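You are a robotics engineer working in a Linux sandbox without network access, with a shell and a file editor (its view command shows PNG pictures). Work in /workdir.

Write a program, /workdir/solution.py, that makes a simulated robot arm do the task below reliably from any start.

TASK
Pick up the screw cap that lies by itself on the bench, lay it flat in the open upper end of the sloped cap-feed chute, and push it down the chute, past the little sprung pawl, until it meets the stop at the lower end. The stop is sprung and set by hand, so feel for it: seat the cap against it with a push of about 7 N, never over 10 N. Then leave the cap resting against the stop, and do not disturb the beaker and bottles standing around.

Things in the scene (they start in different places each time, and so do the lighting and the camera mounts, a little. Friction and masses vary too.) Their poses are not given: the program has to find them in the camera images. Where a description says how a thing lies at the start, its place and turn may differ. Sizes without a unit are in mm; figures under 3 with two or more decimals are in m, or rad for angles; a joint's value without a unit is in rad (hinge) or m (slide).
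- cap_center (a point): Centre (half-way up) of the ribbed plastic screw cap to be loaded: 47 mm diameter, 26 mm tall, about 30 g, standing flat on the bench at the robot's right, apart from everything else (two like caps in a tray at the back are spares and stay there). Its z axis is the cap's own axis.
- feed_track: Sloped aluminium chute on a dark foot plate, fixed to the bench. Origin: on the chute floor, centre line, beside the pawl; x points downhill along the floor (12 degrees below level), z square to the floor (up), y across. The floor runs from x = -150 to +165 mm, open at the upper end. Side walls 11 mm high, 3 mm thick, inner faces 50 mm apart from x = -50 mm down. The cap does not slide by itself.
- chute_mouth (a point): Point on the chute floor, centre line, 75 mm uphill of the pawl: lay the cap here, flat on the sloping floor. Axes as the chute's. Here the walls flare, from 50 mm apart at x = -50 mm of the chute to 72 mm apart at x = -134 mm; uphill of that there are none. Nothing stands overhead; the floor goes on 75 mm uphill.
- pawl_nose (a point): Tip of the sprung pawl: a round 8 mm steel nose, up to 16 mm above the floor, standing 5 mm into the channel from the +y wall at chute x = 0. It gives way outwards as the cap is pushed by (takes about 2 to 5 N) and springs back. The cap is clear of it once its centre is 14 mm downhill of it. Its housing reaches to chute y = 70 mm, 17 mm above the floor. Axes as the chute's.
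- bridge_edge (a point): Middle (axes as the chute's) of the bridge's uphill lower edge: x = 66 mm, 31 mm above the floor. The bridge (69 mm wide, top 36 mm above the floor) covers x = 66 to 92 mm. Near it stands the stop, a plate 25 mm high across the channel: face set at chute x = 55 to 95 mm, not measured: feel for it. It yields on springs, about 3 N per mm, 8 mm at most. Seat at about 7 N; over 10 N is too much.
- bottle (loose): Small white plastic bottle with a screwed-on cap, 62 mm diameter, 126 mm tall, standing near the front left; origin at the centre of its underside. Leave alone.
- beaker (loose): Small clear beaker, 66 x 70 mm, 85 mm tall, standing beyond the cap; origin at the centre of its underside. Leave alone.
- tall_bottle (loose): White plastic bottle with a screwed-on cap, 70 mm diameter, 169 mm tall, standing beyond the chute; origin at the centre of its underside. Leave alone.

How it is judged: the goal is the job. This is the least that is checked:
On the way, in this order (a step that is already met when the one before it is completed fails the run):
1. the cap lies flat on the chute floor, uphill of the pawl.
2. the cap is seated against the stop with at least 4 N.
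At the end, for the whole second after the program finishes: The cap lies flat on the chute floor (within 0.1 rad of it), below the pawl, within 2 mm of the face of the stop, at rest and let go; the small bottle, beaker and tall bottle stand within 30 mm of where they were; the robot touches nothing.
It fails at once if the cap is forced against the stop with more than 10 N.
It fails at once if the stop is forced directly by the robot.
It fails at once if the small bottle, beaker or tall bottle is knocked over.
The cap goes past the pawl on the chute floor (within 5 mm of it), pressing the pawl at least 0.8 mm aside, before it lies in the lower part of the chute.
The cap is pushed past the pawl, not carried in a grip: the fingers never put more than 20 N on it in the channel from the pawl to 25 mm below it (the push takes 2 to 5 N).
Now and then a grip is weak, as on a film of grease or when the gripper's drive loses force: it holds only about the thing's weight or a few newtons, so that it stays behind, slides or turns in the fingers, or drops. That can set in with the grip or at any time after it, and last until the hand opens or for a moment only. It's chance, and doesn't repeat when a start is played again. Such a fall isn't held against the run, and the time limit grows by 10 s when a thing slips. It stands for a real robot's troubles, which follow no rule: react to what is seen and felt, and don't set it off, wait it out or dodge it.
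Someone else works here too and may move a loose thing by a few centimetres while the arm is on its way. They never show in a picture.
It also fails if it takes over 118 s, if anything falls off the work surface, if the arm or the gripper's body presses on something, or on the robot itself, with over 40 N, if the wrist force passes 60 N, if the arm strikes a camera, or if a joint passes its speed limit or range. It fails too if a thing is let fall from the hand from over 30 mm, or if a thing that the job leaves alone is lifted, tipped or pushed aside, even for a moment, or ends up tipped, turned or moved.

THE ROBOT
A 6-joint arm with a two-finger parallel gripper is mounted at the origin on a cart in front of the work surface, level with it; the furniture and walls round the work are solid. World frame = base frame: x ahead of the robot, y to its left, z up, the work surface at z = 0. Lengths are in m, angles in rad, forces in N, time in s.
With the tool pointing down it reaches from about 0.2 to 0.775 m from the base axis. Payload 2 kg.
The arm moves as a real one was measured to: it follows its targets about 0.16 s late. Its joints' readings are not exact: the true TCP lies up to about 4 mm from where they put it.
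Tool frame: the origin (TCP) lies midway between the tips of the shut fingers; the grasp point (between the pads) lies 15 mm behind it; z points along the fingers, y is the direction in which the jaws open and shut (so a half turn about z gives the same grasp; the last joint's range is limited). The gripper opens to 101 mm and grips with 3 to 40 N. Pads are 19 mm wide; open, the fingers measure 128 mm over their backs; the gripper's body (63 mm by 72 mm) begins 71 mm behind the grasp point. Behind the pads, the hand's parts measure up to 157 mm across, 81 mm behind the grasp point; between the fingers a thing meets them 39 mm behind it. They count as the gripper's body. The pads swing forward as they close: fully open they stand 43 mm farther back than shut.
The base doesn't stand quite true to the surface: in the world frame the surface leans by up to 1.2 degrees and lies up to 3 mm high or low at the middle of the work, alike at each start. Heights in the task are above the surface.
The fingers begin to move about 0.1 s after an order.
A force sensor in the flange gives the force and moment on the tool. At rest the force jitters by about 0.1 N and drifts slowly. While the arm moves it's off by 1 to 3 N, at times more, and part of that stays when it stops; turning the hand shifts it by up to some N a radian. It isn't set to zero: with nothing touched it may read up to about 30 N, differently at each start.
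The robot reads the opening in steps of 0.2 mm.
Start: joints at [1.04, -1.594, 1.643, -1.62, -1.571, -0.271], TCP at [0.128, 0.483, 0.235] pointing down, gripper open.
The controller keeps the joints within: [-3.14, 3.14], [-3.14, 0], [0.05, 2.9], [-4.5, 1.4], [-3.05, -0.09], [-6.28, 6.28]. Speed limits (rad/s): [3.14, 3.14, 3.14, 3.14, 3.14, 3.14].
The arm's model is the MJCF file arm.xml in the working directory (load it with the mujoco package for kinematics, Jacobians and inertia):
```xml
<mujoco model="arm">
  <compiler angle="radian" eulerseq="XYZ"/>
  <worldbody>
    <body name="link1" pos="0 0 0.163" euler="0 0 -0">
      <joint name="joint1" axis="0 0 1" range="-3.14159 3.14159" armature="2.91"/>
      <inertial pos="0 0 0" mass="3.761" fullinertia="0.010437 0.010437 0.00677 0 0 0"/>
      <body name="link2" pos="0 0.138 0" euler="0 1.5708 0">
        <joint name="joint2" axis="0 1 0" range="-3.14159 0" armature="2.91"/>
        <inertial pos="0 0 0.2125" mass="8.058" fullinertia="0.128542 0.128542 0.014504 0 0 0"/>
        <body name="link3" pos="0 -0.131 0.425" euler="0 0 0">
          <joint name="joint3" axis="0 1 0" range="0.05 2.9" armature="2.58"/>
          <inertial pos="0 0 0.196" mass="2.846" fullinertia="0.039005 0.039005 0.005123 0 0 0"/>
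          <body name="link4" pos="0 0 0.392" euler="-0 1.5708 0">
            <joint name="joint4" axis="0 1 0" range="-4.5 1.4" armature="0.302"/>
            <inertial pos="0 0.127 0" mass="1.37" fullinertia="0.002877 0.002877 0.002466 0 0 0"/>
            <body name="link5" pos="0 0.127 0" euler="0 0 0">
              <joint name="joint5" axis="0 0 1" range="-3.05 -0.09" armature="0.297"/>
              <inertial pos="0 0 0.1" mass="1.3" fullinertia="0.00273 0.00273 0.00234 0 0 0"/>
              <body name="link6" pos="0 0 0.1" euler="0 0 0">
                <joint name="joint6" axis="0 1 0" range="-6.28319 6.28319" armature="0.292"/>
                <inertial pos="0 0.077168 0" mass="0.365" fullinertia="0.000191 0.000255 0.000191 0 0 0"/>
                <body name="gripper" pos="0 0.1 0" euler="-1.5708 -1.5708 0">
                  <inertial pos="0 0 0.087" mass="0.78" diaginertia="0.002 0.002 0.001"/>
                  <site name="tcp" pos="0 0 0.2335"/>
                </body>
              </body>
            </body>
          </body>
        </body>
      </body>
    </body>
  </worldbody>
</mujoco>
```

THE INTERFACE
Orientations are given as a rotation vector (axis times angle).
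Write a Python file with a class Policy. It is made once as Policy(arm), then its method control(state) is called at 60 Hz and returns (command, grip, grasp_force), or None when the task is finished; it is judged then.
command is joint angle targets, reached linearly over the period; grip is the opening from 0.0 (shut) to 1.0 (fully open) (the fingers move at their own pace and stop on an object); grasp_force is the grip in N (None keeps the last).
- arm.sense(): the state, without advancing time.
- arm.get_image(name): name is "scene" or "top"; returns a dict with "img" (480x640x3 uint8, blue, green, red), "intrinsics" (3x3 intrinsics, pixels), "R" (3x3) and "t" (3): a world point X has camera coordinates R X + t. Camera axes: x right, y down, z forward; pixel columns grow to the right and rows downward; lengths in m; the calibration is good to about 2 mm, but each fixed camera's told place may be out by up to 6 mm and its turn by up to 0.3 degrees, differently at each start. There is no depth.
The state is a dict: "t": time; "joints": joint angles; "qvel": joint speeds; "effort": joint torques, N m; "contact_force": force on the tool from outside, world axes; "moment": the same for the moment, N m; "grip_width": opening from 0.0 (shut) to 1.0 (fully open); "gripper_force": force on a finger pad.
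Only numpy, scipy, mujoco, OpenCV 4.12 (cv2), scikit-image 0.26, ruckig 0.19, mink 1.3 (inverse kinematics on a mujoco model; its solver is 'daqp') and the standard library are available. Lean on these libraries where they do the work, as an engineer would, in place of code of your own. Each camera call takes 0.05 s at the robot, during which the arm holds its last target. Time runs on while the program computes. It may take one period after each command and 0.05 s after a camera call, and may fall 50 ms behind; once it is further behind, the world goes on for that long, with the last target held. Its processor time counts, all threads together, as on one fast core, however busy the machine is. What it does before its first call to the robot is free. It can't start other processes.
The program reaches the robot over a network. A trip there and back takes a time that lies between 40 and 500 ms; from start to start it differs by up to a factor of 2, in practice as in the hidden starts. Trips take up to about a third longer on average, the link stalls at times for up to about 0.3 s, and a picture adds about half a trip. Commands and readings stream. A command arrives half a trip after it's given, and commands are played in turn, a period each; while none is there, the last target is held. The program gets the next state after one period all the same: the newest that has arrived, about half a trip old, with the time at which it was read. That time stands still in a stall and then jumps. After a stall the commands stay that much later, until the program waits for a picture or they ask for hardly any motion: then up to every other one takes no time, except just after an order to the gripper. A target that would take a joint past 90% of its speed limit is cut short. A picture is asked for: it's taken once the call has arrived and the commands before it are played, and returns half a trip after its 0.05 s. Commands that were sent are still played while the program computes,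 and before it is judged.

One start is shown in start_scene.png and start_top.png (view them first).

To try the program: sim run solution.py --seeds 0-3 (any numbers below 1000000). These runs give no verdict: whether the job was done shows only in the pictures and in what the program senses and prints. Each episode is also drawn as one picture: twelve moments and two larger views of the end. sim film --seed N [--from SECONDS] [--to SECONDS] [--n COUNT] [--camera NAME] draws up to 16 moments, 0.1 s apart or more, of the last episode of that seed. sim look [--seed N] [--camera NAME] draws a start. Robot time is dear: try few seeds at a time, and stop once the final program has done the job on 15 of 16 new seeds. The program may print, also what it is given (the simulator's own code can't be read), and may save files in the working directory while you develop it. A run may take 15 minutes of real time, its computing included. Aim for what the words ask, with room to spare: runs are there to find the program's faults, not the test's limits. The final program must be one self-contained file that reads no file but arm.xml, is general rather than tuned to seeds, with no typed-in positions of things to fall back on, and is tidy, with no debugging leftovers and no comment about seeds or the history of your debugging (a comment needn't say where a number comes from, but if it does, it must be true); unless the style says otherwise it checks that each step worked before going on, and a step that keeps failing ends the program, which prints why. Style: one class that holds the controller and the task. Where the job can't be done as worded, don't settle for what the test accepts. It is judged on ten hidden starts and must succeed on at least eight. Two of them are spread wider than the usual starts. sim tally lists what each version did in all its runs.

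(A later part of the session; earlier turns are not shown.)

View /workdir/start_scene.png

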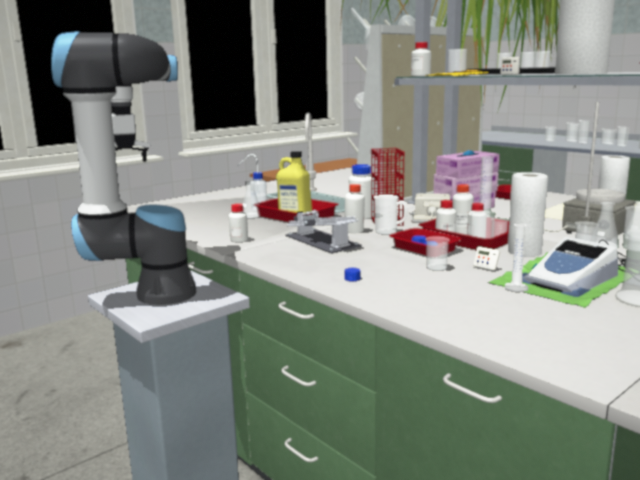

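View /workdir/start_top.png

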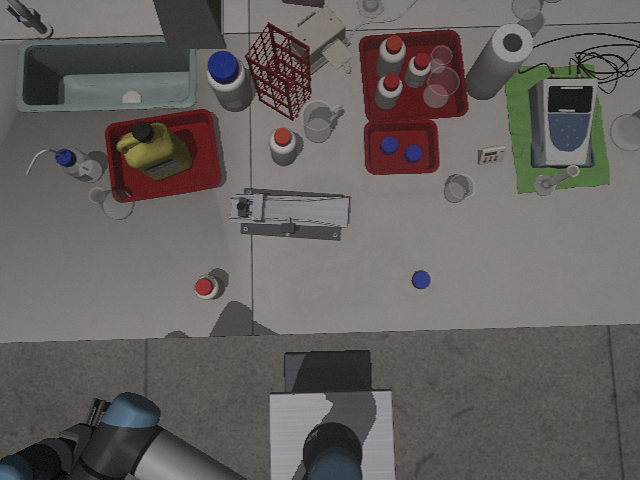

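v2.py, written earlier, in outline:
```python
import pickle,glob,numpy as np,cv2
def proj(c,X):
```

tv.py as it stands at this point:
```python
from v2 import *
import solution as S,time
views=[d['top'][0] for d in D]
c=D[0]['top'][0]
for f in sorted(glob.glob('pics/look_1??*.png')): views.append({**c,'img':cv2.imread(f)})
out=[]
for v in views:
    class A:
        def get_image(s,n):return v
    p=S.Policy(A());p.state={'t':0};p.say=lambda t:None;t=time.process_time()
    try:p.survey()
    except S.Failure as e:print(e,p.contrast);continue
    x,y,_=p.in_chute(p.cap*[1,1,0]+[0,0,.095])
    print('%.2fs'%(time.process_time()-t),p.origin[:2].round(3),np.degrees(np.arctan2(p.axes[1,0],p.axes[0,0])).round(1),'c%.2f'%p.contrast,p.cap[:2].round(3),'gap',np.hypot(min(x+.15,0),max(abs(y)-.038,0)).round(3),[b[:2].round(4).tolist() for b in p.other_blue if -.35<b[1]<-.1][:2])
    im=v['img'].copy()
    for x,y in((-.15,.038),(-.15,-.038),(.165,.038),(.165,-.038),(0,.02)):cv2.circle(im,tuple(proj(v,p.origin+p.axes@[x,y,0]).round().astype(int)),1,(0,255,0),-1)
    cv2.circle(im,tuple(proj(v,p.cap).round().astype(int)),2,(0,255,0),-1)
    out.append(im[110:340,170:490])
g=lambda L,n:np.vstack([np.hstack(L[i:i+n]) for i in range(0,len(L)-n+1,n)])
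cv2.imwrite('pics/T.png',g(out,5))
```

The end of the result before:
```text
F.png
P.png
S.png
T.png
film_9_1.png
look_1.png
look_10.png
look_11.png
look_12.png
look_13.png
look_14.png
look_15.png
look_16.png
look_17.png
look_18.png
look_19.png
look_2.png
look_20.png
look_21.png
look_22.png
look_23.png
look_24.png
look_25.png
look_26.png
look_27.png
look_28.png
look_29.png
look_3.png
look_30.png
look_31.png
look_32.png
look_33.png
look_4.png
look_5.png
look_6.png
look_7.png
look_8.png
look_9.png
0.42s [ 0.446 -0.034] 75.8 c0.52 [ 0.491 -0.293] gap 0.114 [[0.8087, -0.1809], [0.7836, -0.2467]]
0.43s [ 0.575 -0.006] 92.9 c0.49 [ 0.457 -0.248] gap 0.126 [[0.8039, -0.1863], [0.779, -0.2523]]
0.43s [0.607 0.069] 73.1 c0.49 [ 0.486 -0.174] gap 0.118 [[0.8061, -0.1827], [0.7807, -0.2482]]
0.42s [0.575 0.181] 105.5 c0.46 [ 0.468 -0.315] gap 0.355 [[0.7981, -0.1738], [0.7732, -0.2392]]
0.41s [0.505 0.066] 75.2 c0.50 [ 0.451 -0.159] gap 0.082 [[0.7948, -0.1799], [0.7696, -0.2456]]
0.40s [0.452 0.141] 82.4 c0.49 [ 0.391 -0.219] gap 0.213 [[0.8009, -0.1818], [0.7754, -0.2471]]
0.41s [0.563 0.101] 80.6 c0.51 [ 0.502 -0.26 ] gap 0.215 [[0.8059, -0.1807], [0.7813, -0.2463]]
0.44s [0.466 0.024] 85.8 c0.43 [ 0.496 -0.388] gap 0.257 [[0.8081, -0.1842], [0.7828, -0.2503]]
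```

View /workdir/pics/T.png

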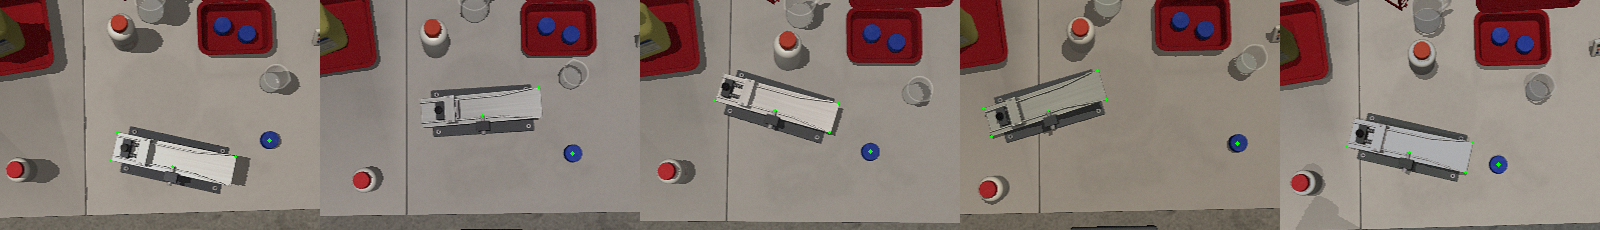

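```bash
cd /workdir; mkdir -p looks; for i in $(seq 2 33); do mv pics/look_$i.png looks/; done; sed -i "s#pics/look_1??\*.png#looks/*.png#" tv.py; python tv.py | cut -c1-75
```

View /workdir/pics/T.png

```text
0.45s [ 0.446 -0.034] 75.8 c0.52 [ 0.491 -0.293] gap 0.114 [[0.8087, -0.180
0.43s [ 0.575 -0.006] 92.9 c0.49 [ 0.457 -0.248] gap 0.126 [[0.8039, -0.186
0.43s [0.607 0.069] 73.1 c0.49 [ 0.486 -0.174] gap 0.118 [[0.8061, -0.1827]
0.45s [0.575 0.181] 105.5 c0.46 [ 0.468 -0.315] gap 0.355 [[0.7981, -0.1738
0.44s [0.505 0.066] 75.2 c0.50 [ 0.451 -0.159] gap 0.082 [[0.7948, -0.1799]
0.43s [0.452 0.141] 82.4 c0.49 [ 0.391 -0.219] gap 0.213 [[0.8009, -0.1818]
0.44s [0.563 0.101] 80.6 c0.51 [ 0.502 -0.26 ] gap 0.215 [[0.8059, -0.1807]
0.41s [0.466 0.024] 85.8 c0.43 [ 0.496 -0.388] gap 0.257 [[0.8081, -0.1842]
0.41s [0.529 0.141] 81.8 c0.44 [ 0.447 -0.226] gap 0.223 [[0.7958, -0.21], 
0.42s [0.532 0.076] 81.9 c0.45 [ 0.346 -0.246] gap 0.218 [[0.7716, -0.1957]
0.41s [ 0.484 -0.038] 87.0 c0.57 [ 0.498 -0.331] gap 0.142 [[0.7721, -0.187
0.42s [0.498 0.123] 95.2 c0.34 [ 0.347 -0.39 ] gap 0.377 [[0.7914, -0.2024]
0.41s [0.502 0.094] 72.6 c0.54 [ 0.331 -0.289] gap 0.264 [[0.7803, -0.2022]
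0.43s [ 0.581 -0.056] 90.3 c0.40 [ 0.546 -0.297] gap 0.092 [[0.8004, -0.188
0.41s [ 0.551 -0.097] 94.8 c0.43 [ 0.468 -0.434] gap 0.193 [[0.7957, -0.194
0.43s [0.468 0.115] 99.4 c0.45 [ 0.503 -0.361] gap 0.321 [[0.7861, -0.1956]
0.42s [0.507 0.087] 102.3 c0.36 [ 0.319 -0.339] gap 0.325 [[0.7826, -0.1738
0.41s [0.526 0.07 ] 81.9 c0.44 [ 0.499 -0.315] gap 0.233 [[0.794, -0.2062],
0.42s [ 0.592 -0.009] 72.3 c0.38 [ 0.439 -0.276] gap 0.153 [[0.7905, -0.168
0.44s [0.597 0.072] 77.6 c0.49 [ 0.407 -0.226] gap 0.199 [[0.7792, -0.179],
0.44s [0.503 0.133] 77.6 c0.47 [ 0.467 -0.233] gap 0.213 [[0.7932, -0.1615]
0.43s [0.677 0.074] 94.0 c0.47 [ 0.5   -0.247] gap 0.224 [[0.8059, -0.1646]
0.44s [0.446 0.012] 91.4 c0.46 [ 0.519 -0.248] gap 0.116 [[0.7841, -0.1606]
0.44s [0.463 0.114] 79.7 c0.37 [ 0.557 -0.317] gap 0.287 [[0.815, -0.1687],
0.39s [ 0.624 -0.039] 76.4 c0.54 [ 0.38  -0.252] gap 0.189 [[0.8057, -0.187
0.41s [0.609 0.063] 97.9 c0.45 [ 0.394 -0.395] gap 0.361 [[0.7736, -0.2011]
0.40s [0.671 0.061] 76.2 c0.37 [ 0.383 -0.212] gap 0.254 [[0.8113, -0.2118]
0.44s [0.594 0.064] 105.6 c0.42 [ 0.427 -0.267] gap 0.246 [[0.8113, -0.1675
0.44s [ 0.54  -0.031] 102.4 c0.37 [ 0.549 -0.333] gap 0.148 [[0.8084, -0.19
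0.45s [0.503 0.073] 90.2 c0.50 [ 0.483 -0.135] gap 0.06 [[0.7755, -0.1784],
0.43s [0.541 0.04 ] 86.4 c0.50 [ 0.38  -0.231] gap 0.168 [[0.8177, -0.1744]
0.46s [ 0.457 -0.064] 100.3 c0.44 [ 0.383 -0.272] gap 0.083 [[0.777, -0.188
0.45s [0.485 0.141] 86.3 c0.45 [ 0.368 -0.313] gap 0.31 [[0.8169, -0.1605],
0.43s [0.599 0.098] 75.2 c0.49 [ 0.483 -0.189] gap 0.156 [[0.801, -0.1998],
0.43s [0.482 0.126] 82.8 c0.46 [ 0.379 -0.375] gap 0.355 [[0.8112, -0.2007]
0.41s [0.46  0.036] 100.7 c0.52 [ 0.315 -0.411] gap 0.32 [[0.7763, -0.1724]
0.43s [0.625 0.061] 76.1 c0.39 [ 0.492 -0.374] gap 0.301 [[0.8096, -0.202],
0.45s [0.597 0.066] 90.2 c0.44 [ 0.5   -0.306] gap 0.228 [[0.8102, -0.1938]
0.44s [0.473 0.011] 86.2 c0.50 [ 0.445 -0.319] gap 0.18 [[0.777, -0.1701], 
0.42s [ 0.564 -0.039] 97.8 c0.50 [ 0.503 -0.42 ] gap 0.23 [[0.7897, -0.1911
```

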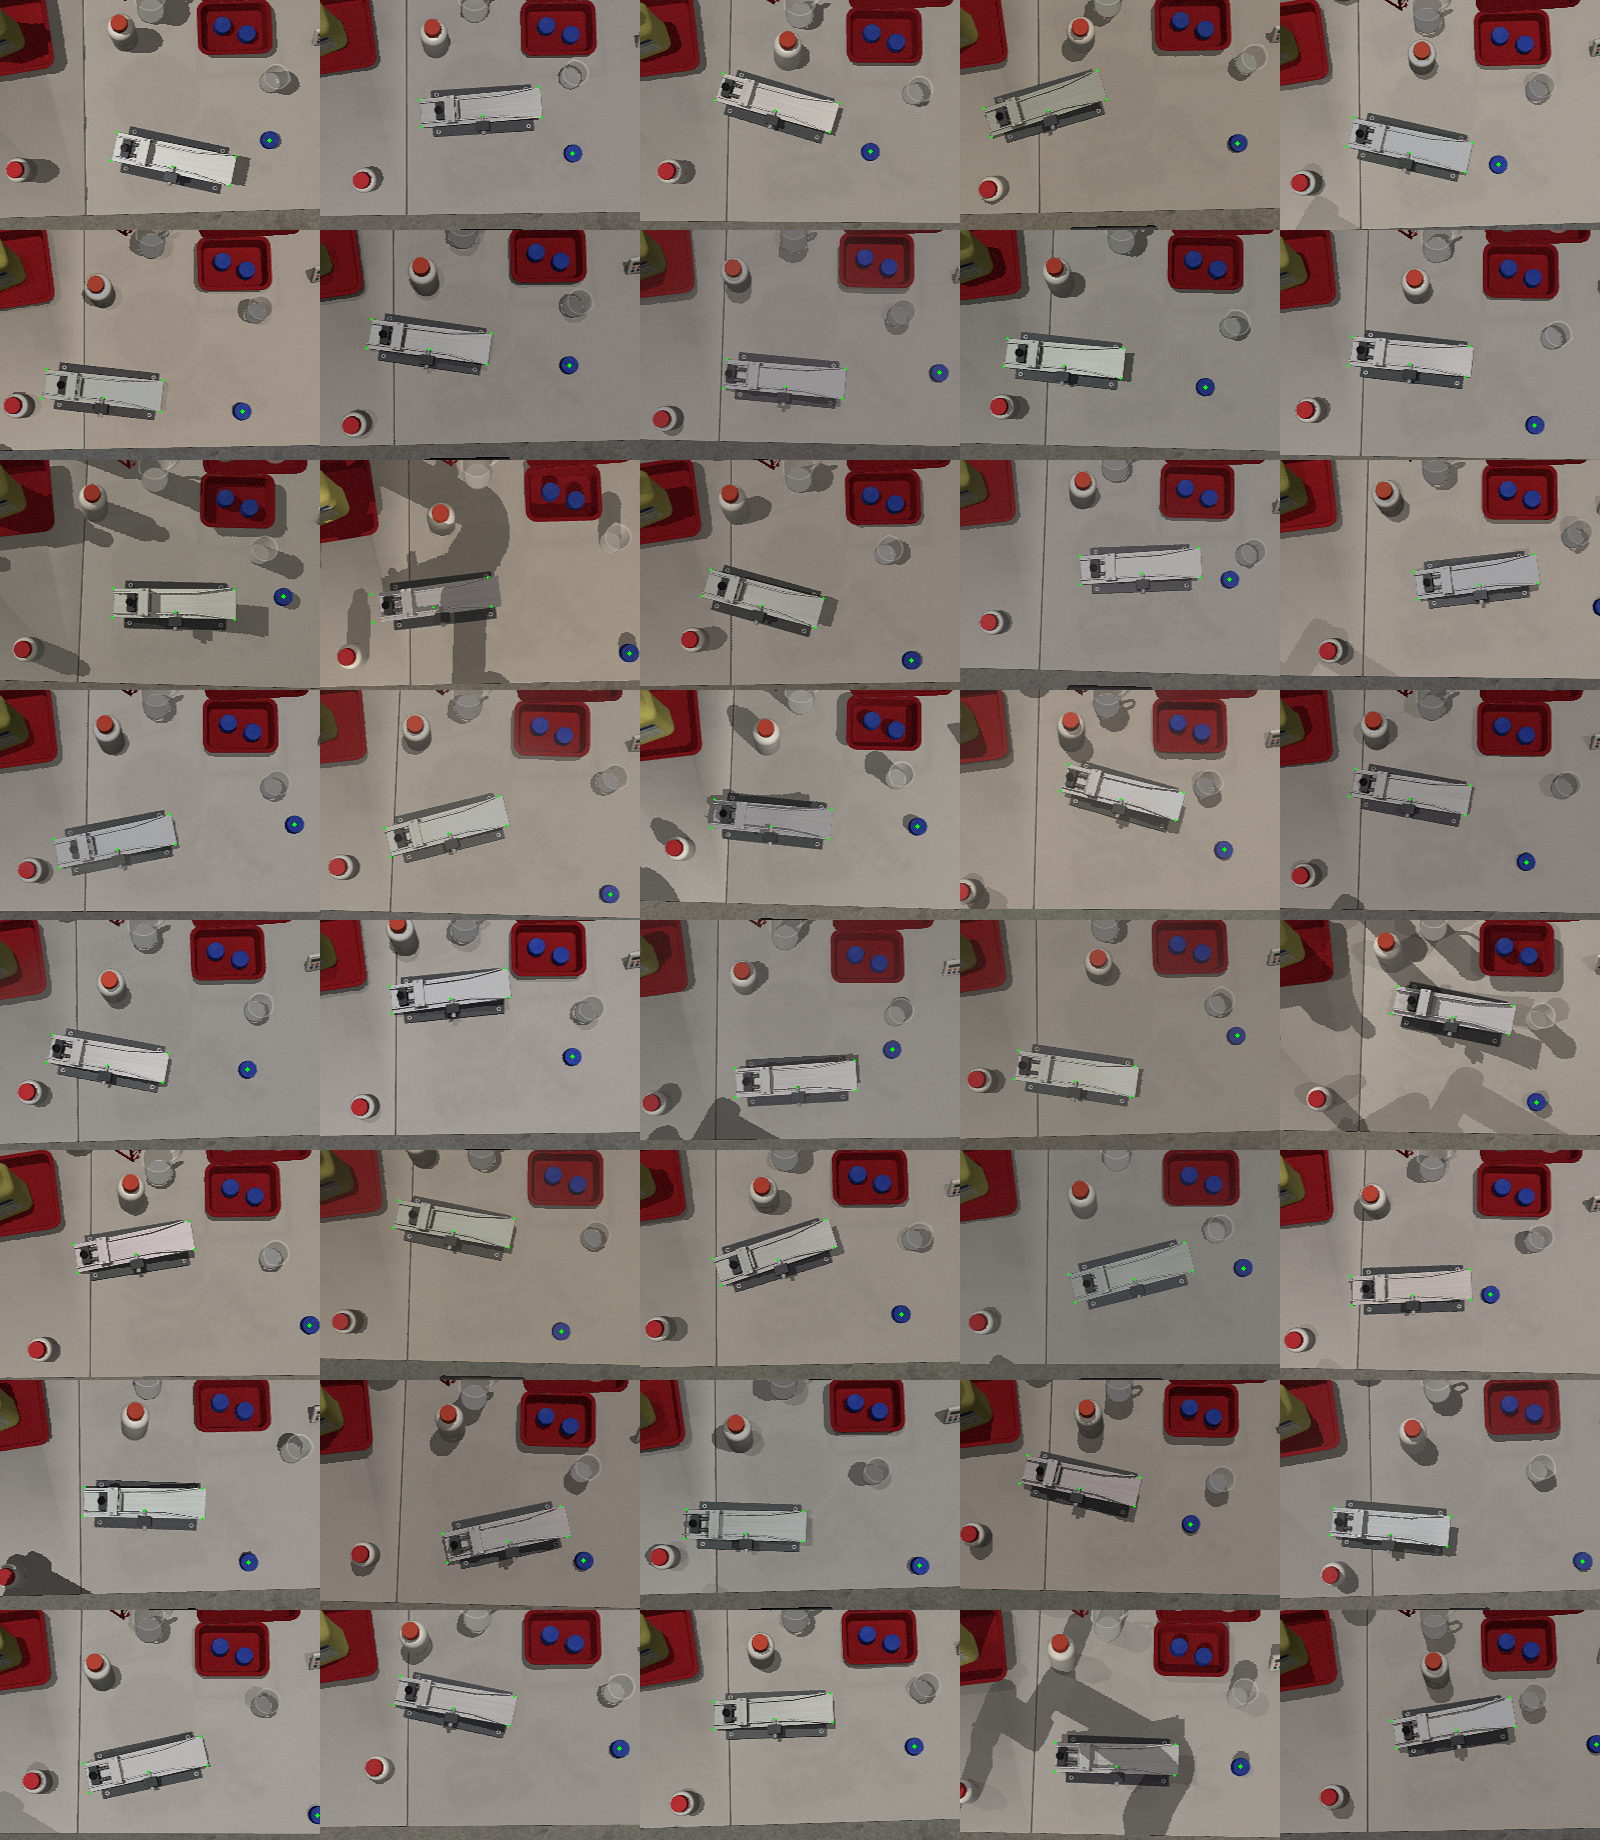

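```bash
cd /workdir; for s in $(seq 132 171); do sim look --seed $s --camera top >/dev/null; done; for f in pics/look_*.png; do [ $f != pics/look_1.png ] && mv $f looks/b$(basename $f); done; ls looks | wc -l
cat > tb.py <<'E'
from v2 import *
views=[d['top'][0] for d in D];c=views[0]
for f in sorted(glob.glob('looks/*.png')): views.append({**c,'img':cv2.imread(f)})
out=[]
for v in views[:24]:
    im=v['img'][140:240,410:510];g=np.log(im.mean(2).astype(np.float32)+5)
    th=cv2.morphologyEx(cv2.GaussianBlur(g,(0,0),.6),cv2.MORPH_TOPHAT,np.ones((5,5)))
    out+= [cv2.resize(x,None,fx=2,fy=2,interpolation=cv2.INTER_CUBIC) for x in (im,cv2.cvtColor((th*1500).clip(0,255).astype(np.uint8),8))]
g=lambda L,n:np.vstack([np.hstack(L[i:i+n]) for i in range(0,len(L)-n+1,n)])
cv2.imwrite('pics/T.png',g(out,8))
E
python tb.py
```

View /workdir/pics/T.png

```text
72
```

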